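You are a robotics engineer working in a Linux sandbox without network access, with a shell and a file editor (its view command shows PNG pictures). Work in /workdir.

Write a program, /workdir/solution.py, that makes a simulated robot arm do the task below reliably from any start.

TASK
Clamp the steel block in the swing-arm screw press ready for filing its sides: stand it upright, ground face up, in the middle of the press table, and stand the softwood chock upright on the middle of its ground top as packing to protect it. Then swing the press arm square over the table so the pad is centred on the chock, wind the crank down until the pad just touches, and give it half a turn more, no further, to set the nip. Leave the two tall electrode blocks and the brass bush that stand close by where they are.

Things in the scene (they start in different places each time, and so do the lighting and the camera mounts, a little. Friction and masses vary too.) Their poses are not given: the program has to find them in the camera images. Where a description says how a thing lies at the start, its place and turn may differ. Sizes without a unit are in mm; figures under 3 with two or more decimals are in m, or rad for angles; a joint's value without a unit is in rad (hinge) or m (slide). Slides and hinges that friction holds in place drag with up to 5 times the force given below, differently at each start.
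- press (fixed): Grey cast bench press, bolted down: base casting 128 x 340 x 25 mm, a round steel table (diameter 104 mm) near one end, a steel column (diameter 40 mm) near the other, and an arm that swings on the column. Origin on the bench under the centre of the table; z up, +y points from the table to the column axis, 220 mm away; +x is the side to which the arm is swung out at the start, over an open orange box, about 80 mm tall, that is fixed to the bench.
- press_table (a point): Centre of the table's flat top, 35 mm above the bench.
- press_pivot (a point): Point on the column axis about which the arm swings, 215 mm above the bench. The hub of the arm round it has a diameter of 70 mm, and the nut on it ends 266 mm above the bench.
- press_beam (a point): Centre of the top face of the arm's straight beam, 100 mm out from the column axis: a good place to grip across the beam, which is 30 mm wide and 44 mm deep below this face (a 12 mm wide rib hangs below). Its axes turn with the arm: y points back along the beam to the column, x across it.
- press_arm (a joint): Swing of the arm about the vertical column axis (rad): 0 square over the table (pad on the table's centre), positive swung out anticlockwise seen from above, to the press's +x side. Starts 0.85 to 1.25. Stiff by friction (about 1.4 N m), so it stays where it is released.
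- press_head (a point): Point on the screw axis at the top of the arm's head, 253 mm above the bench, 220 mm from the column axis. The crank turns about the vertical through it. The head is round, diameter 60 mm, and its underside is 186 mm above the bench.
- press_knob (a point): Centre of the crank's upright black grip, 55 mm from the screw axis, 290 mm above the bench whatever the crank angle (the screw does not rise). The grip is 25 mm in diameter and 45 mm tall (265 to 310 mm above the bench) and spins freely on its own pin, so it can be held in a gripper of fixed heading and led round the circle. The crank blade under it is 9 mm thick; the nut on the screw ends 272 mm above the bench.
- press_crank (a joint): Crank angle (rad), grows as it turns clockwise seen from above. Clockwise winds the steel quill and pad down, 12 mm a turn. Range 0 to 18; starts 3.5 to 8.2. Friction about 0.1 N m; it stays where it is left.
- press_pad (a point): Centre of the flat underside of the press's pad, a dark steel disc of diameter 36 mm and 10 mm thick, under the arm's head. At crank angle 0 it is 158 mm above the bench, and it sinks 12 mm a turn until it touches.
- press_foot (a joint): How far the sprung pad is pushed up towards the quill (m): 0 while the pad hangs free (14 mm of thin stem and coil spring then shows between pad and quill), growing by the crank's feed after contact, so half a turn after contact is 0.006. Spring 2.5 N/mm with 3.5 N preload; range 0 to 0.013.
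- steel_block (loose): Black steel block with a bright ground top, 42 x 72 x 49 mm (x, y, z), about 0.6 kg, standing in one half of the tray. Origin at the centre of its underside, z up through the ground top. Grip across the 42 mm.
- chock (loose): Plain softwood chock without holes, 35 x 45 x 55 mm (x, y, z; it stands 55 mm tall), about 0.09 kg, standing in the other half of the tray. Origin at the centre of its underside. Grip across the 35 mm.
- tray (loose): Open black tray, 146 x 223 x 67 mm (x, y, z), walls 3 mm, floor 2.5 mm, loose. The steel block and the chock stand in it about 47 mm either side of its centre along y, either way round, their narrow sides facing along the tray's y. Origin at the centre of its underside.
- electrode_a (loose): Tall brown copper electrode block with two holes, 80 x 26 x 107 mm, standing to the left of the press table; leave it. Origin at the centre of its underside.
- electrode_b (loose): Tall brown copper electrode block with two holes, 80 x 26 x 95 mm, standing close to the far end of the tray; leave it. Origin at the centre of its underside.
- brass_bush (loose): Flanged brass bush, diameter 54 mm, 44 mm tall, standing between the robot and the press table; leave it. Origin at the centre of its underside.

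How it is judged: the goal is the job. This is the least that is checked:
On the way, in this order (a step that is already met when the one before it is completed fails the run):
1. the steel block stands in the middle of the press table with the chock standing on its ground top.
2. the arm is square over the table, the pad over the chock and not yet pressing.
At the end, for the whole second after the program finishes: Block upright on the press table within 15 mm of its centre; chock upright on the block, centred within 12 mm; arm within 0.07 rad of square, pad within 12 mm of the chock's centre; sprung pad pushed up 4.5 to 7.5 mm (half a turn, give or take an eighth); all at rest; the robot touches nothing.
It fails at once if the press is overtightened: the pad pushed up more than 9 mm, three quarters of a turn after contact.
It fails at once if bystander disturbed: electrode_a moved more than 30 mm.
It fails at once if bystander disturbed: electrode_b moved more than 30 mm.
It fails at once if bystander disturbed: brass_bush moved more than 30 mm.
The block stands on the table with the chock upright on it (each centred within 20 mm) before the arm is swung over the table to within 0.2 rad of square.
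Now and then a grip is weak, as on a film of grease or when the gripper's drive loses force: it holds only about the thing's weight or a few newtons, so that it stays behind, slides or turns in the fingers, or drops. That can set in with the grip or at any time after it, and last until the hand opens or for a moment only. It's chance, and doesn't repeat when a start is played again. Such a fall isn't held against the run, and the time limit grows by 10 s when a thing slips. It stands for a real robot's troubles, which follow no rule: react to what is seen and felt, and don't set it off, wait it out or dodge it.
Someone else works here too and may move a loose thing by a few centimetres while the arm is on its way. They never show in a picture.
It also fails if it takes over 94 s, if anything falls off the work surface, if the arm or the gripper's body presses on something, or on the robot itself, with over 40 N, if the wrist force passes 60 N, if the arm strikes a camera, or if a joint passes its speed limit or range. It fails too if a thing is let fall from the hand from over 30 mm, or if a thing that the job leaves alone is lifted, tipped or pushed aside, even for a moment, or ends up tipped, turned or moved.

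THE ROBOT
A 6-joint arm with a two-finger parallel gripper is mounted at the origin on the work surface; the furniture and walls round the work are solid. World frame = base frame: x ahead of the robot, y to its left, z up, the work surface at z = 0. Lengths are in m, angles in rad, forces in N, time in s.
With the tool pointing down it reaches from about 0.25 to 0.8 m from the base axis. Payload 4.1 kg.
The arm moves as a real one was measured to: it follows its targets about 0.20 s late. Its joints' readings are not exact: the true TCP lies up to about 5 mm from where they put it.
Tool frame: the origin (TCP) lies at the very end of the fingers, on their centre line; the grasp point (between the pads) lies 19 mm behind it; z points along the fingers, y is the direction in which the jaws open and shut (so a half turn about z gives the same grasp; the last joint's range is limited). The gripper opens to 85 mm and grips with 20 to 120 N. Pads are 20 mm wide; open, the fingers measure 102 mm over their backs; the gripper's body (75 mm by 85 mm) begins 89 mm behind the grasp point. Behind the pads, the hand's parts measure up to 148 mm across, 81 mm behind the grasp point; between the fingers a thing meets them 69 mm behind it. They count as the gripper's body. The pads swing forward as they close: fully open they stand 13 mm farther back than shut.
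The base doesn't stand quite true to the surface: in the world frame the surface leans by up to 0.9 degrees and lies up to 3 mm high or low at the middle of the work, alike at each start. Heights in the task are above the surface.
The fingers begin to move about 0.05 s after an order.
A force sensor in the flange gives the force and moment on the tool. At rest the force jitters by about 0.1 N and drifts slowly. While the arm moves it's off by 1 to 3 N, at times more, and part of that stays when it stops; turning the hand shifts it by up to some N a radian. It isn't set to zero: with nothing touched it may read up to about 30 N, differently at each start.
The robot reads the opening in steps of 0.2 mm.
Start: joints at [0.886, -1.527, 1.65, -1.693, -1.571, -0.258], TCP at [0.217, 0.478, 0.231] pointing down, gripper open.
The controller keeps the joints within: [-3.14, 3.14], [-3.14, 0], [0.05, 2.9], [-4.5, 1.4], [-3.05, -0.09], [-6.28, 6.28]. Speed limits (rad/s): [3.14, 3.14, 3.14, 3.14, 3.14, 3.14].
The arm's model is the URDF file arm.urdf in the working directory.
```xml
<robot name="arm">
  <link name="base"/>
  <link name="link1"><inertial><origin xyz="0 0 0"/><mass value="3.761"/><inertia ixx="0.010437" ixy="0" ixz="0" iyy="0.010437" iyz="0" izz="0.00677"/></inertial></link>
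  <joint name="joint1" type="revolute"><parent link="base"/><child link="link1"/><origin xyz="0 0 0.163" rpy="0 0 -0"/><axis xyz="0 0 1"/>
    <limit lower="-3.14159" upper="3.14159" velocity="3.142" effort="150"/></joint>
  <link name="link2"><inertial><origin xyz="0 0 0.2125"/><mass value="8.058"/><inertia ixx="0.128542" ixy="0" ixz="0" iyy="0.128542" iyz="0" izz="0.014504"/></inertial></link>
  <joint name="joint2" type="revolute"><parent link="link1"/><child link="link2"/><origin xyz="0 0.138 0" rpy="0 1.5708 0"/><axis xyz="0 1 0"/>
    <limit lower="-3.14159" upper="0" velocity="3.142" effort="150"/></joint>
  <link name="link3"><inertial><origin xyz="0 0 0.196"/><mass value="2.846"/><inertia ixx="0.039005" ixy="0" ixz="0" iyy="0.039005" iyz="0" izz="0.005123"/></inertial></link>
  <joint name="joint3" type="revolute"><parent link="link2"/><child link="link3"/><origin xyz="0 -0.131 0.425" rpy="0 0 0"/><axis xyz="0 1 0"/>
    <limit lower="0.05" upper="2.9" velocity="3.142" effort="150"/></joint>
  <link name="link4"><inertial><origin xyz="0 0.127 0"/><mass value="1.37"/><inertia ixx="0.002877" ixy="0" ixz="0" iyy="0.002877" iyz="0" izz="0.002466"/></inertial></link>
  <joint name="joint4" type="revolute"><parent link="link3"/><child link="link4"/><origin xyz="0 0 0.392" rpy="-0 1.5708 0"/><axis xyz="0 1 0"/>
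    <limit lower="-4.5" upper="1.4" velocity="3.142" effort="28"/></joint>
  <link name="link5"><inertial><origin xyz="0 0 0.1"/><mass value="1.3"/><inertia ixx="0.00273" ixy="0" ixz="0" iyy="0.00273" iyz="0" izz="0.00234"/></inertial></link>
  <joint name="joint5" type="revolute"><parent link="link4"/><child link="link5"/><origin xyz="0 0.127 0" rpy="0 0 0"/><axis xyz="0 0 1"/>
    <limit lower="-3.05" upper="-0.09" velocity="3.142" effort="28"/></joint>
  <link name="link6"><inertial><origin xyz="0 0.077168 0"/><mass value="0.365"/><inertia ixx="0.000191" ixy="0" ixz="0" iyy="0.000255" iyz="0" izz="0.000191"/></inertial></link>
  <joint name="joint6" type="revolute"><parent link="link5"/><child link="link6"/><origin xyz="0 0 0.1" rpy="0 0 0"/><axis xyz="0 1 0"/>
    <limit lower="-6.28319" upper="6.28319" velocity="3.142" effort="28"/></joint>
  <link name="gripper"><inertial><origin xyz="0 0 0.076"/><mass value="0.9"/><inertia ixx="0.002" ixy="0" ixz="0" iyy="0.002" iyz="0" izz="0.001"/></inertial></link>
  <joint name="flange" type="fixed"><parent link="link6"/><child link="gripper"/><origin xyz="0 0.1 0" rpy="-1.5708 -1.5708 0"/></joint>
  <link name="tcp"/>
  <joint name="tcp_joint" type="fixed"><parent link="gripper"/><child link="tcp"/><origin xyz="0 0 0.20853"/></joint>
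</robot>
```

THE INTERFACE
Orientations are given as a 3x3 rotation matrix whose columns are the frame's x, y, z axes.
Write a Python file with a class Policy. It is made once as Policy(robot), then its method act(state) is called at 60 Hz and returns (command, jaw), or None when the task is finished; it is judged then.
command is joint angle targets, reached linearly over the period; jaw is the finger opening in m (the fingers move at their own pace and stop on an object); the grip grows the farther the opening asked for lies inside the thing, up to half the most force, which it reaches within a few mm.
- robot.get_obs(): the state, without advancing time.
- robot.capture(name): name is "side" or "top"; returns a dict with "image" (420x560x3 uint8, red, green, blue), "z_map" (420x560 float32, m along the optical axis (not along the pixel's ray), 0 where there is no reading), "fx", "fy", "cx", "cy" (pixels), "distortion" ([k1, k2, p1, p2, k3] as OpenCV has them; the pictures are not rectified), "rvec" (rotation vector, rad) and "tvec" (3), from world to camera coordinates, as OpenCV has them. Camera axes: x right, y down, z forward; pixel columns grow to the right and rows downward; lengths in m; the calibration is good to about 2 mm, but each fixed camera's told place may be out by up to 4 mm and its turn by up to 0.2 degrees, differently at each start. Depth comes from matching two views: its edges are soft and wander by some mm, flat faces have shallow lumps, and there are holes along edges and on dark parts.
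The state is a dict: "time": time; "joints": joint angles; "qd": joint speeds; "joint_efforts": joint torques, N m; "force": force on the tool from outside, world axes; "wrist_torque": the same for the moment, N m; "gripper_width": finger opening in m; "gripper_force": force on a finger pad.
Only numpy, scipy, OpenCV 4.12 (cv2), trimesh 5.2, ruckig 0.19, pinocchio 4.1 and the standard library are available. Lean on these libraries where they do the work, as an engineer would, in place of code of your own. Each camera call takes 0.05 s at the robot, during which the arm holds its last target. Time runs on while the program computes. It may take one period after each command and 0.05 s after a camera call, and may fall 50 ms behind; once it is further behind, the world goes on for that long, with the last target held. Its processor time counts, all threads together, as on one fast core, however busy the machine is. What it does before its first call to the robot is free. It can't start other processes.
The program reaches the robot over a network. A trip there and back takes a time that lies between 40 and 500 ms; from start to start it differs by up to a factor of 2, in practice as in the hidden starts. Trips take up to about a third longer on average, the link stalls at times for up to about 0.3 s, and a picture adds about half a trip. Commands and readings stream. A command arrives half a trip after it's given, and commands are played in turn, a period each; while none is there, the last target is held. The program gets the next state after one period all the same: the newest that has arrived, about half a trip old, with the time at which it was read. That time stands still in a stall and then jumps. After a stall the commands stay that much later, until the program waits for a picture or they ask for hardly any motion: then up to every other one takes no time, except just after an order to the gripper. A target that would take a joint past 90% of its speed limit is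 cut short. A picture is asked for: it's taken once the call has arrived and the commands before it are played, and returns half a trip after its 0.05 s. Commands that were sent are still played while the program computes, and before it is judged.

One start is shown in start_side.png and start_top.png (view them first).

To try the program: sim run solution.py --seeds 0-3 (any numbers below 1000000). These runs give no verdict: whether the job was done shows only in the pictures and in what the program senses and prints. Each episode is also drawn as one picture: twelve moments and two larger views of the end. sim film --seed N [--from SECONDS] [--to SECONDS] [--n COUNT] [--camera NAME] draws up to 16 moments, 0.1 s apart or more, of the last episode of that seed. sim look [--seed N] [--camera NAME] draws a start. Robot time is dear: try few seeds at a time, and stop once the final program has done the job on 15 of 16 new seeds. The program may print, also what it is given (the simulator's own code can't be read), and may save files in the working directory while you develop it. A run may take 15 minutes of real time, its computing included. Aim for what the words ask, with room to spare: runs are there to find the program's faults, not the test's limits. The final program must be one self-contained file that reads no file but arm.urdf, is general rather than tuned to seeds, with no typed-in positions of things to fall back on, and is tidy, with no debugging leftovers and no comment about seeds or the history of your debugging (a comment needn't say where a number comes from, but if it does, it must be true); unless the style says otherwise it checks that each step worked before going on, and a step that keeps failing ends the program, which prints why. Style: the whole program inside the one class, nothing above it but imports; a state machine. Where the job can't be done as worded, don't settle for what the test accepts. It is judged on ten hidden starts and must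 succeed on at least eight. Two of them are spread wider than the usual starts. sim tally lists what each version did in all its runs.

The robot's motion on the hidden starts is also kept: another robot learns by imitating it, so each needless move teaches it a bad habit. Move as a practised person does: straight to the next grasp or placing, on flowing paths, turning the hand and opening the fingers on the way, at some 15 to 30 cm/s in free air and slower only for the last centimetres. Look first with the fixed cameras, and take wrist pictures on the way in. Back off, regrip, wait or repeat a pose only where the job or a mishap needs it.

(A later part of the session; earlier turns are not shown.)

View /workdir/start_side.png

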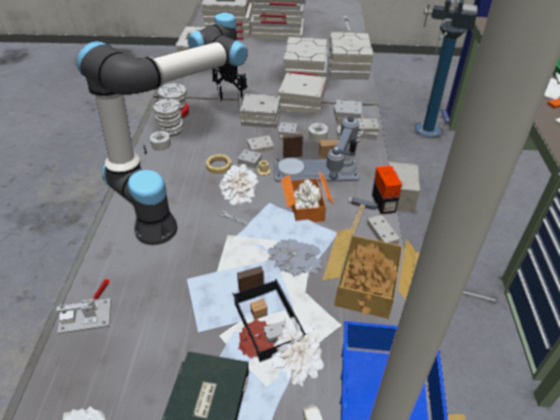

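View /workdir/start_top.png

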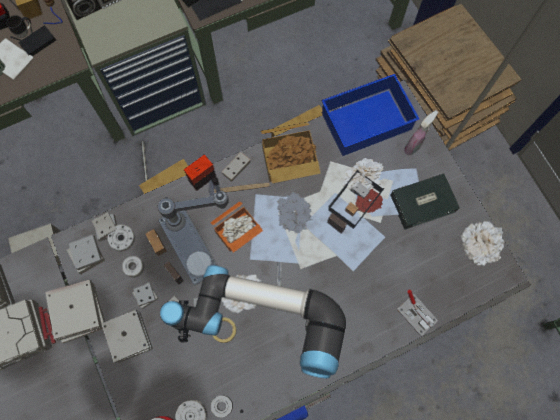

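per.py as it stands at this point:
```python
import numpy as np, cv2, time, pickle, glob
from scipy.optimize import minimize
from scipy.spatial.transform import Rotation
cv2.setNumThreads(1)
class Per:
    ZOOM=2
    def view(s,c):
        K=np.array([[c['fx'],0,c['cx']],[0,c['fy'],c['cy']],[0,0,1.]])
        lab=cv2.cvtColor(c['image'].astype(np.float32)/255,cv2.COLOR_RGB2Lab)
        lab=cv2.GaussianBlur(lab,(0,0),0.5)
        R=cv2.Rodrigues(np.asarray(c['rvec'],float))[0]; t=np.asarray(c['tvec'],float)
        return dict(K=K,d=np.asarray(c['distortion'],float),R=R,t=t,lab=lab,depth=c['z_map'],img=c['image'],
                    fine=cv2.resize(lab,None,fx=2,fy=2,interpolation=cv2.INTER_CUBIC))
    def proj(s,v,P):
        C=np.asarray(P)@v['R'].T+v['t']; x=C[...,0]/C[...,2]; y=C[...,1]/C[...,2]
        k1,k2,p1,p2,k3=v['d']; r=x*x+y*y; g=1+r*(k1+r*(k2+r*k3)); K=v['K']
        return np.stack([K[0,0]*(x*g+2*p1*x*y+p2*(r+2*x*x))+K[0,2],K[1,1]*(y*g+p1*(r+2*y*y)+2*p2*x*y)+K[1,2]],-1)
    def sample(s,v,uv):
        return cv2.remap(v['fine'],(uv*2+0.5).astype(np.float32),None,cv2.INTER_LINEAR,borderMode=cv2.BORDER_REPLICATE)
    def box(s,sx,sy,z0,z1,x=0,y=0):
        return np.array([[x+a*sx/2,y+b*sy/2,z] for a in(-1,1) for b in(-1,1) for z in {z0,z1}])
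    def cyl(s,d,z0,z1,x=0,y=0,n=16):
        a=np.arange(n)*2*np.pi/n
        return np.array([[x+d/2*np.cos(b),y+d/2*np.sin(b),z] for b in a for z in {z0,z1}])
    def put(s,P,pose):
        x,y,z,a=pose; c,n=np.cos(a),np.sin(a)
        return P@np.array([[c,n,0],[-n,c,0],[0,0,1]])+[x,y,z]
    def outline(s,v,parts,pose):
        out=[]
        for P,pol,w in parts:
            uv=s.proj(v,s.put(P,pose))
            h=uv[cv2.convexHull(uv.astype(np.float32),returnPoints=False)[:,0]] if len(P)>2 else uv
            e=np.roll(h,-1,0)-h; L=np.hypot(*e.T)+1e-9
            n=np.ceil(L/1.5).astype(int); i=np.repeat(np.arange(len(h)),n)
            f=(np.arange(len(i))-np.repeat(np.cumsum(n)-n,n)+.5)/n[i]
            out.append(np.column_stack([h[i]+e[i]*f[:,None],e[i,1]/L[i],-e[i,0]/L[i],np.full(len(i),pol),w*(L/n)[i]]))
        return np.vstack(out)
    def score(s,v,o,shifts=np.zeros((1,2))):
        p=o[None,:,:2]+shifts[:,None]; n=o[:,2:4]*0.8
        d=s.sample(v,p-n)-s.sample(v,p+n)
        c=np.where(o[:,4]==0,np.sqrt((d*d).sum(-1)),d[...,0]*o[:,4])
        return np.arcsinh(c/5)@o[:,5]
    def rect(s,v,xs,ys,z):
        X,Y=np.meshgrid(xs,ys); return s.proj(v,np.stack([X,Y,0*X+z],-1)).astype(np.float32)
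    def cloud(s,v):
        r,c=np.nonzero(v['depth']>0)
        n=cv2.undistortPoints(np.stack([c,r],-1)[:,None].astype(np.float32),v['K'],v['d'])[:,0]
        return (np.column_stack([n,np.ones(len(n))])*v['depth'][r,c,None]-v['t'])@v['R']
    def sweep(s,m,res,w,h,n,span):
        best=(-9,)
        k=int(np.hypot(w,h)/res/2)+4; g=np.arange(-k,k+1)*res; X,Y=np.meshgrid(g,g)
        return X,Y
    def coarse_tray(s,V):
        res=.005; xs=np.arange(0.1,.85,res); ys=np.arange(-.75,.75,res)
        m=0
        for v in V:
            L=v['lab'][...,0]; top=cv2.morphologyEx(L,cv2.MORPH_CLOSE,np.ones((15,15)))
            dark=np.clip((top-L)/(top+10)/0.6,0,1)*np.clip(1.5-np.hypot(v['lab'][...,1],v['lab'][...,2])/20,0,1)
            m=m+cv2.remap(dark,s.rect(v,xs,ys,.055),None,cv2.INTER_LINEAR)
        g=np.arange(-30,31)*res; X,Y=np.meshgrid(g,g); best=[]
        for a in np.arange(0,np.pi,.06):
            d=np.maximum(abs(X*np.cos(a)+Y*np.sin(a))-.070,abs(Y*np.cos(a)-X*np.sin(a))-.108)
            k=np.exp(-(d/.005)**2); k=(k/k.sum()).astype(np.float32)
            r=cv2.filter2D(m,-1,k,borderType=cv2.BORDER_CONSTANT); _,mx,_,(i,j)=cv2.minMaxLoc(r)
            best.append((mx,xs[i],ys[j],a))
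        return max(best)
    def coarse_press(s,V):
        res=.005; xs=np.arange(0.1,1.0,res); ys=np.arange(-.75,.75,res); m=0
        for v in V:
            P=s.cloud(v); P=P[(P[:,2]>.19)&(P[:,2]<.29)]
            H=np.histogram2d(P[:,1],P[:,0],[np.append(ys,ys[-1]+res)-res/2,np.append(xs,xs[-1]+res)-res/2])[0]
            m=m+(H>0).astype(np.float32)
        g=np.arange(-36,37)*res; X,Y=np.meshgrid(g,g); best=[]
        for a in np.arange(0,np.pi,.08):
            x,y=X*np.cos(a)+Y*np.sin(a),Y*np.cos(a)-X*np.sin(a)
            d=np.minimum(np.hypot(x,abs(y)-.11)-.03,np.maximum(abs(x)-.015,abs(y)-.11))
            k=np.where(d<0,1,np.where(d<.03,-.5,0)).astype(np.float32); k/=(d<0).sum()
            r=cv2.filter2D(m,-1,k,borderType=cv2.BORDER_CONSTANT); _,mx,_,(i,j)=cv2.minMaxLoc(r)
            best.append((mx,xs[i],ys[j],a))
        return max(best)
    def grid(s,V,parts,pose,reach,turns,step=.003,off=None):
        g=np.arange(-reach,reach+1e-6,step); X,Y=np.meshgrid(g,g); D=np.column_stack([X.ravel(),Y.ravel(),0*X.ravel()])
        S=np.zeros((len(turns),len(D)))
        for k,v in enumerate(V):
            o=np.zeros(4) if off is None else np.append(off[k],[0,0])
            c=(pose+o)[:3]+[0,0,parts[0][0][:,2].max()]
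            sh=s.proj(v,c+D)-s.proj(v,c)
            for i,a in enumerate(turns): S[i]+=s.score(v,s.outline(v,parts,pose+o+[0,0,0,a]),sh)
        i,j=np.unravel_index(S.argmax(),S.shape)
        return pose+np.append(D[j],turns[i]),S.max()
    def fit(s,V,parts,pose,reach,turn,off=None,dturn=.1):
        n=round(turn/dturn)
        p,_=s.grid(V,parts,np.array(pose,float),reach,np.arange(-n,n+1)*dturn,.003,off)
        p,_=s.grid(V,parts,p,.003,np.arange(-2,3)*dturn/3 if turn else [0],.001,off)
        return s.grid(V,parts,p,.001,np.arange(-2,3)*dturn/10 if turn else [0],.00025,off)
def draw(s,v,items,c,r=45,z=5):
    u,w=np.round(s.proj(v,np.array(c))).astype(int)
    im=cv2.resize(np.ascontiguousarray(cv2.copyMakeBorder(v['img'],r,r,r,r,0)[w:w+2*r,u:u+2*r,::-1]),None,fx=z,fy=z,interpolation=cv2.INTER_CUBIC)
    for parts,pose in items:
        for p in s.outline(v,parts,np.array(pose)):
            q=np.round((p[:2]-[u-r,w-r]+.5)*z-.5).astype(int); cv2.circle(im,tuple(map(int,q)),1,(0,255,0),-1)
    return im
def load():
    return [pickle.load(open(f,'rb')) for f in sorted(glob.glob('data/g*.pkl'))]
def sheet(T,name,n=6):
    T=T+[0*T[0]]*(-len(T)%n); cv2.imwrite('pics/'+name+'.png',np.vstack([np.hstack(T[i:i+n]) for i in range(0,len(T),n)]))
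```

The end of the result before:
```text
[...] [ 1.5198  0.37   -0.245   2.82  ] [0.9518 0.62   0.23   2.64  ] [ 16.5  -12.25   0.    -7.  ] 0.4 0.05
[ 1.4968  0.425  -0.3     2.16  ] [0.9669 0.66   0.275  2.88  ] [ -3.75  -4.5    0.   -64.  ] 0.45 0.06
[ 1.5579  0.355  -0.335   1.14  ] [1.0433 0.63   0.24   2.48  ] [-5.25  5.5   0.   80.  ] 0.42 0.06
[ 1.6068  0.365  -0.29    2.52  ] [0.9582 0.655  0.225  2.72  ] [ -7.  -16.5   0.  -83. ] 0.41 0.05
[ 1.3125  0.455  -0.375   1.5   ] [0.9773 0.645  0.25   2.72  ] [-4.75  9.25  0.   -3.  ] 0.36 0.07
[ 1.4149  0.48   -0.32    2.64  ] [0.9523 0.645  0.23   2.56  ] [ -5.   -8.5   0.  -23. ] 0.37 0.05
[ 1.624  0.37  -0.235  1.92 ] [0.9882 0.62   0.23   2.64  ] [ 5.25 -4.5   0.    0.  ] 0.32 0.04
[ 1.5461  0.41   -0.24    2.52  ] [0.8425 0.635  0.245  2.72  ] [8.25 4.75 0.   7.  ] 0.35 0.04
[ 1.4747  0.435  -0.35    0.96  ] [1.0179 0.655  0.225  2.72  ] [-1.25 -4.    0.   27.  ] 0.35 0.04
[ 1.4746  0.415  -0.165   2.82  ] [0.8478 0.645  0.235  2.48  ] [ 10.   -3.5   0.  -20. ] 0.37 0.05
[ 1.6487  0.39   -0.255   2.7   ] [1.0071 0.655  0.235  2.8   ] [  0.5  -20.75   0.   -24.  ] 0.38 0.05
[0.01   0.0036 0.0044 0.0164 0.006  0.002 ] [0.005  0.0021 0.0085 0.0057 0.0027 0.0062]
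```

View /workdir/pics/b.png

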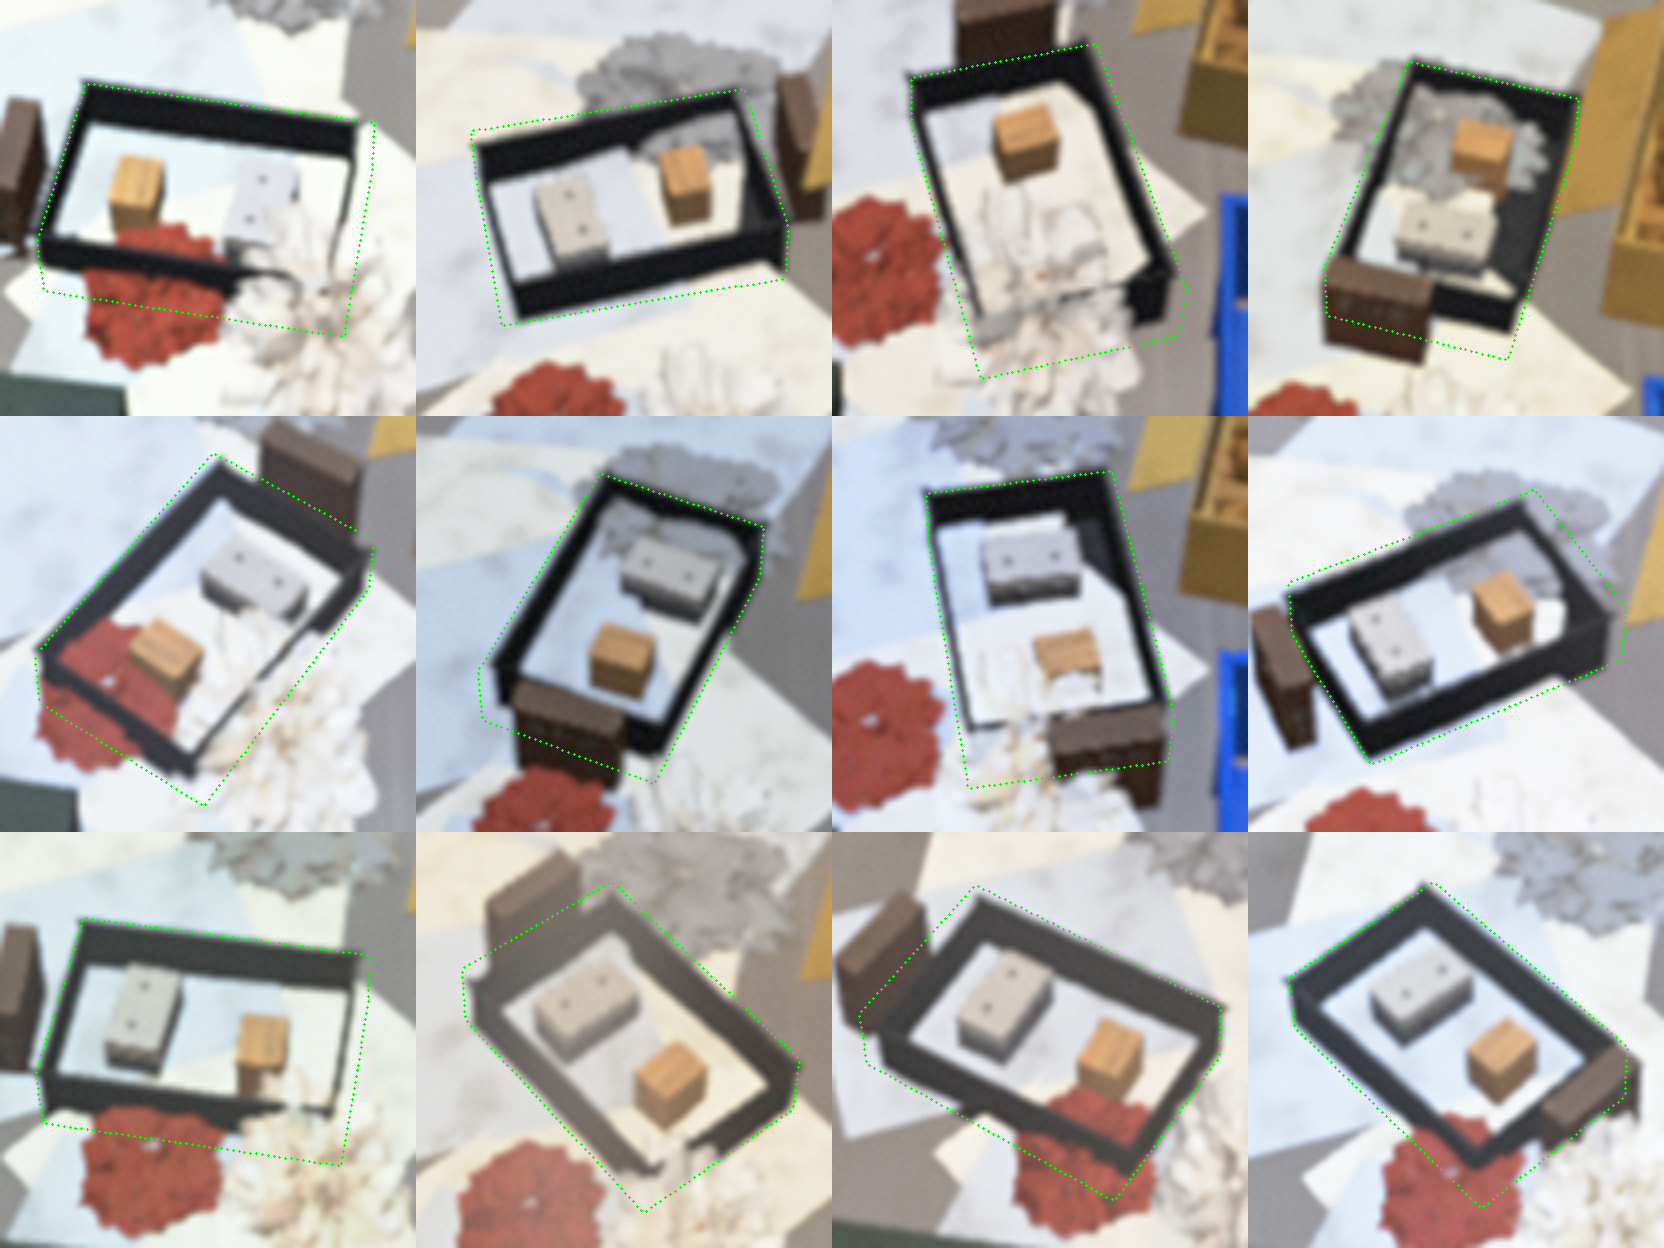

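```bash
cd /workdir; cat > t2.py <<'E'
from per import *
np.set_printoptions(precision=4,suppress=True,linewidth=200)
s=Per(); D=load(); 
VV=[[s.view(d[n][0]) for n in('top','side')] for d in D]
mk=lambda p:[(np.vstack([s.box(p[0],p[1],.067,.067),s.box(p[2],p[3],p[4],p[4])]),-1,1)]
p=np.array([.138,.215,.132,.209,.01])
P=[]
for V in VV:
    a=s.coarse_tray(V); P.append([np.array([a[1],a[2],0.005,a[3]])]*2)
for it in range(3):
    P=[[s.fit([v],mk(p),q,.018 if it==0 else .003,.09 if it==0 else .03,dturn=.03)[0] for v,q in zip(V,Q)] for V,Q in zip(VV,P)]
    f=lambda p:-sum(s.score(v,s.outline(v,mk(p),q))[0] for V,Q in zip(VV,P) for v,q in zip(V,Q))
    r=minimize(f,p,method='Nelder-Mead',options=dict(initial_simplex=p+np.vstack([np.zeros(5),np.eye(5)*.004]),maxfev=200)); p=r.x; print(p,r.fun)
d=np.array([(Q[0]-Q[1])*1000 for Q in P]); print(d,d.mean(0),d.std(0))
pickle.dump(P,open('tray.pkl','wb'))
sheet([draw(s,V[k],[(mk(p),Q[k])],Q[k][:3]+[0,0,.03],(48,48)[k],4) for k in (0,1) for V,Q in list(zip(VV,P))[:10]],'a',5)
E
export OMP_NUM_THREADS=1 OPENBLAS_NUM_THREADS=1; python3 t2.py
```

View /workdir/pics/a.png

```text
[0.1418 0.2154 0.1376 0.2121 0.0158] -20966.04551279206
[0.143  0.2153 0.1389 0.2134 0.0189] -21512.373864329562
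[0.1436 0.2152 0.1391 0.2138 0.0203] -21580.81437532732
[[ -1.25   0.75   0.   -16.  ]
 [  3.     1.5    0.    -7.  ]
 [ -4.25   6.25   0.    18.  ]
 [ -6.25  18.     0.   -23.  ]
 [ -4.75  15.5    0.     0.  ]
 [ -2.     5.     0.    -7.  ]
 [ -2.    10.     0.    22.  ]
 [  2.     2.25   0.     5.  ]
 [ -6.     3.     0.   -11.  ]
 [ -0.5    3.75   0.    -6.  ]
 [-12.5    2.5    0.   -23.  ]
 [  5.75   4.75   0.   -11.  ]
 [ -0.5   11.5    0.     0.  ]
 [ 14.25   9.25   0.    -4.  ]
 [ -2.    13.5    0.    -6.  ]
 [ -5.    10.25   0.   -14.  ]
 [ -8.     4.     0.    -3.  ]
 [ -2.5   14.25   0.   -10.  ]
 [ -5.    11.5    0.    -3.  ]
 [  0.25   8.5    0.    -7.  ]
 [ -3.5    7.75   0.   -14.  ]
 [  0.75   0.5    0.   -27.  ]
 [  7.5   16.5    0.   -17.  ]
 [ -0.75   0.     0.     0.  ]] [-1.3854  7.5313  0.     -6.8333] [ 5.319   5.3543  0.     11.2386]
```

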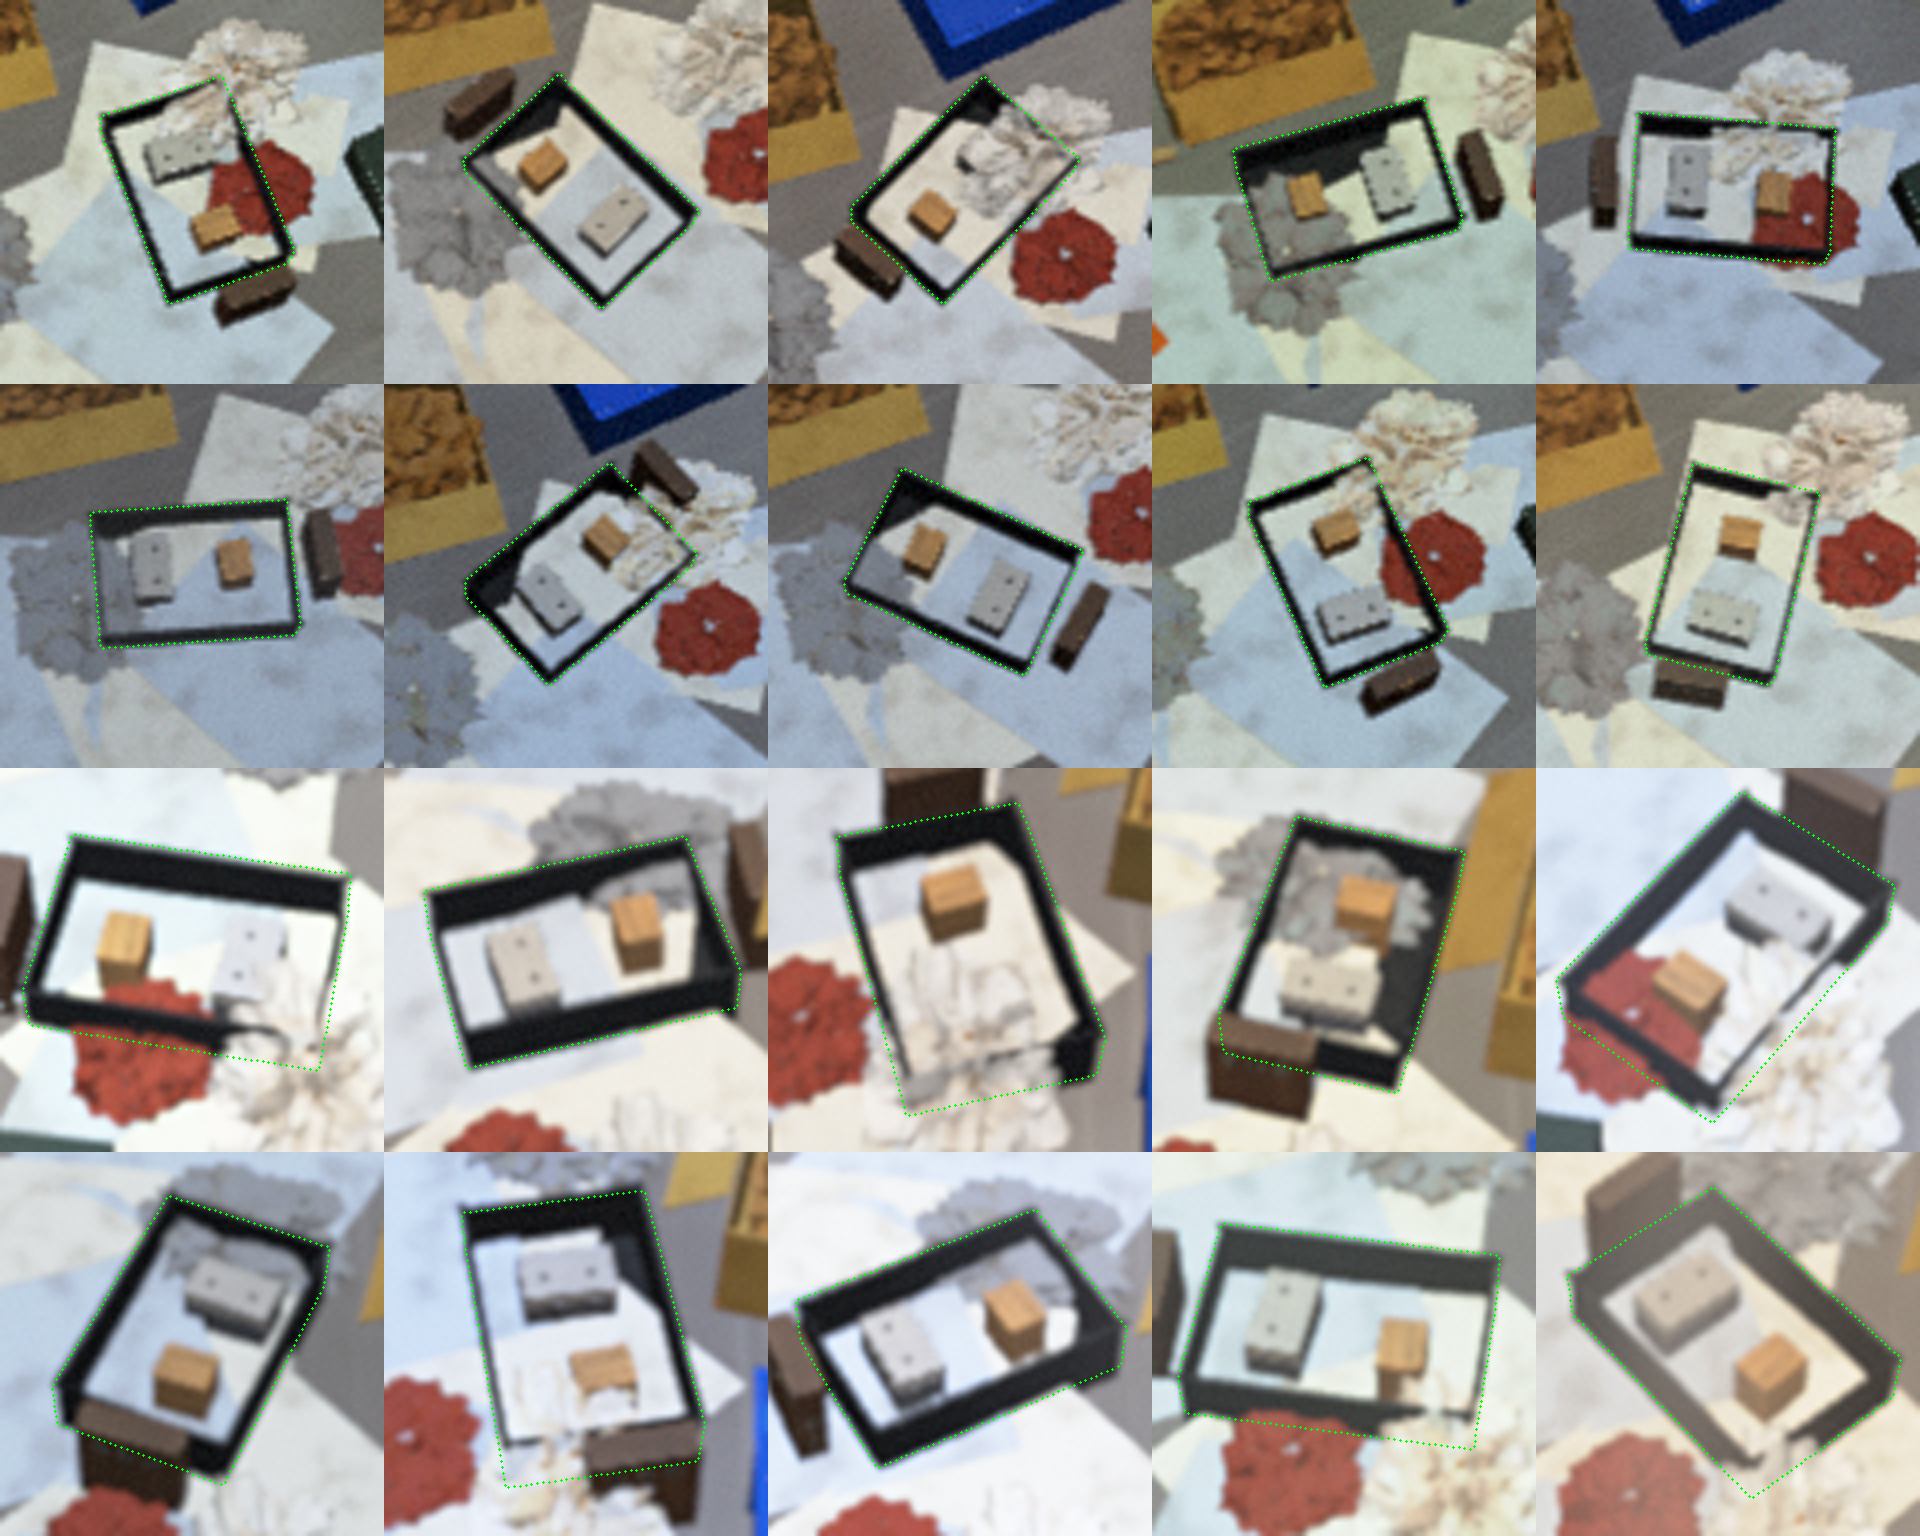

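```bash
cd /workdir; python3 - <<'E'
t=open('per.py').read()
t=t.replace("""        R=cv2.Rodrigues""","""        hue=np.degrees(np.arctan2(lab[...,2],lab[...,1])); wood=np.hypot(lab[...,1],lab[...,2])*np.exp(-((hue-68)/22)**2)
        lab=np.dstack([lab,wood]).astype(np.float32)
        R=cv2.Rodrigues""")
t=t.replace("np.sqrt((d*d).sum(-1)),d[...,0]*o[:,4])","np.sqrt((d[...,:3]**2).sum(-1)),np.where(o[:,4]==2,d[...,3],d[...,0]*o[:,4]))")
open('per.py','w').write(t)
E
cat > t3.py <<'E'
from per import *
np.set_printoptions(precision=1,suppress=True,linewidth=200)
s=Per(); D=load(); 
VV=[[s.view(d[n][0]) for n in('top','side')] for d in D]
tray=[(np.vstack([s.box(.142,.216,.067,.067),s.box(.138,.212,.012,.012)]),-1,1)]
chock=[(s.box(.035,.045,.055,.055),1,.5),(s.box(.035,.045,.055,.055),0,.5),(s.box(.035,.045,.004,.055),2,1)]
block=[(s.box(.042,.072,.049,.049),0,.7),(s.box(.042,.072,.004,.049),0,.5),(s.box(.042,.072,.004,.049),-1,.3)]+[(s.cyl(.008,.049,.049,0,y,8),-1,3) for y in(-.018,.018)]
T=[[],[]];dd=[]
for V in VV:
    a=s.coarse_tray(V)
    Q=[s.fit([v],tray,[a[1],a[2],0,a[3]],.018,.09,dturn=.03)[0] for v in V]
    m=np.mean(Q,0); off=[(q-m)[:2] for q in Q]; u=np.array([-np.sin(m[3]),np.cos(m[3]),0,0])
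    t=time.process_time()
    c=[s.fit(V,chock,m+u*k*.047+[0,0,.0025,np.pi/2],.024,.3,off) for k in(1,-1)]
    k=1 if c[0][1]>c[1][1] else -1; c1=max(c,key=lambda x:x[1])
    b=s.fit(V,block,m-u*k*.047+[0,0,.0025,np.pi/2],.024,.3,off)
    t=time.process_time()-t
    C=[s.fit([v],chock,c1[0]+np.append(o,[0,0]),.006,0)[0] for v,o in zip(V,off)]
    B=[s.fit([v],block,b[0]+np.append(o,[0,0]),.006,0)[0] for v,o in zip(V,off)]
    rel=lambda p:np.array([(p-m)@[np.cos(m[3]),np.sin(m[3]),0,0]*1e3,(p-m)@u*1e3*k,np.degrees(p[3]-m[3])-90])
    dd.append(np.r_[(Q[0]-Q[1])[:2],(C[0]-C[1])[:2],(B[0]-B[1])[:2]]*1e3)
    print(np.array([c[0][1],c[1][1],b[1]]),rel(c1[0]),rel(b[0]),dd[-1],round(t,2))
    for j in(0,1): T[j].append(draw(s,V[j],[(chock,C[j]),(block,B[j])],m[:3]+[0,0,.04],(26,32)[j],6)) ; T[j][-1]=cv2.resize(T[j][-1],(320,320))
print(np.mean(dd,0),np.std(dd,0))
sheet(T[0],'a');sheet(T[1],'b')
E
export OMP_NUM_THREADS=1 OPENBLAS_NUM_THREADS=1; python3 t3.py
```

View /workdir/pics/a.png

View /workdir/pics/b.png

```text
[259.   79.1 340.2] [-7.3 49.4  6.5] [ -2.1 -42.8  -2.7] [ 0.  -4.5  2.7 -3.2  2.  -3.5] 0.25
[119.8 265.8 347.2] [ 7.3 50.5 -4.4] [ -6.9 -45.2   3.2] [ 5.  -7.3  4.2 -6.3  4.  -4. ] 0.22
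[231.6  89.9 223.1] [ 6.4 46.7  0.6] [ -1.7 -71.8   9. ] [-3.   0.3 -2.  -2.5 -5.5 -2.5] 0.24
[ 84.1 282.7 363.2] [-3.5 43.8  1.1] [  2.  -47.3   3.2] [-4.2 10.  -5.2  7.2 -6.5 10.5] 0.26
[216.7  72.4 338.1] [ 1.7 47.3 -1.9] [ -9.1 -50.2  -0.8] [-2.   9.5 -7.   8.7 -6.2  8.2] 0.3
[158.8  89.9 279.7] [-11.4  45.8   7.6] [-10.9 -44.2   1.1] [ 0.2 -2.  -4.5 -4.5 -1.5 -8. ] 0.27
[ 96.2 127.8 349.8] [10.6 49.  -9. ] [  1.5 -44.4  -3.2] [ 0.   3.5 -0.2  1.3  1.8 -3.2] 0.35
[ 84.9 210.  381.3] [-5.3 48.6 -3.2] [  7.1 -48.7  -1.3] [ 4.  -6.8  6.  -2.5  3.5 -4.3] 0.25
[ 90.5 199.5 401.9] [-11.6  47.3   8.8] [  8.8 -48.9  -3.8] [-4.8 -4.  -2.  -2.3 -2.5 -2.5] 0.27
[ 77.3 232.5 321.5] [ 1.9 44.6  5.2] [ -1.1 -52.8  -1.3] [ 1.  -3.2  2.5 -4.   1.2 -4. ] 0.25
[109.4 245.3 392.3] [ 1.  49.   5.2] [ 10.7 -49.5  -0.6] [-10.5  -4.8  -8.8  -3.8  -8.5  -3.8] 0.26
[ 76.3 181.8 388.2] [ 8.8 49.   3.2] [ 11.7 -42.6  -3.2] [ 7.8 -2.5 10.  -0.7 10.  -3.8] 0.24
[288.7  75.6 380.8] [ 9.7 48.3  2.5] [ -9.3 -53.6   0.6] [ 2.   5.3  0.8  4.5  0.8 -0.3] 0.27
[186.6  80.7 377.3] [10.5 50.4 -1.9] [ -9.4 -52.7   3.8] [16.8  2.  12.5  2.2 16.5 -1.8] 0.25
[235.6  97.5 392.3] [-5.  44.2 -1.9] [  0.4 -51.1  -3.8] [0.5 6.  0.8 6.7 0.5 7.5] 0.27
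[183.5 108.3 387.2] [-3.  42.8  4.6] [  0.  -52.3   3.8] [-3.5  3.8 -3.5  4.8 -0.3  3. ] 0.24
[193.7  88.9 391.6] [ 6.8 49.   0.8] [ 10.6 -51.2   1.9] [-5.2 -3.3  0.3 -8.5 -5.7 -5.5] 0.24
[217.2  82.8 283.3] [ 0.3 46.5  5.7] [  5.9 -48.7  -8.2] [-1.2  7.2  2.8  9.   0.5  6.7] 0.24
[167.1  95.2 362.7] [ 8.7 47.5 -8.4] [ -4.3 -43.7   1.3] [-2.8  3.7 -2.8  9.7 -1.5  6. ] 0.27
[259.7 114.6 345.2] [-7.1 42.9 -4.4] [ -8.3 -45.6  -4.6] [2.5 0.3 2.5 0.7 3.  2.3] 0.24
[202.5  80.5 280.9] [ 3.2 48.5  0.6] [ -5.6 -47.2  -2.5] [-0.3  1.3 -4.2 -3.8 -2.  -0.8] 0.24
[255.3  84.9 359.4] [12.2 47.8  2.5] [ -4.5 -49.2   0.6] [ 3.3 -3.7  3.3 -7.7  2.5 -3. ] 0.24
[ 72.6 220.3 329.5] [-12.7  46.5   0.8] [-11.5 -47.1   1.3] [10.3  9.   7.5  7.3  9.3  7.5] 0.23
[170.3  83.  336.8] [-0.4 51.8  2.7] [ 10.4 -49.5  -4.6] [  1.5  -7.5  -3.5  -5.7   1.  -12.7] 0.32
[ 0.7  0.5  0.5  0.3  0.7 -0.5] [5.4 5.3 5.1 5.6 5.5 5.6]
```

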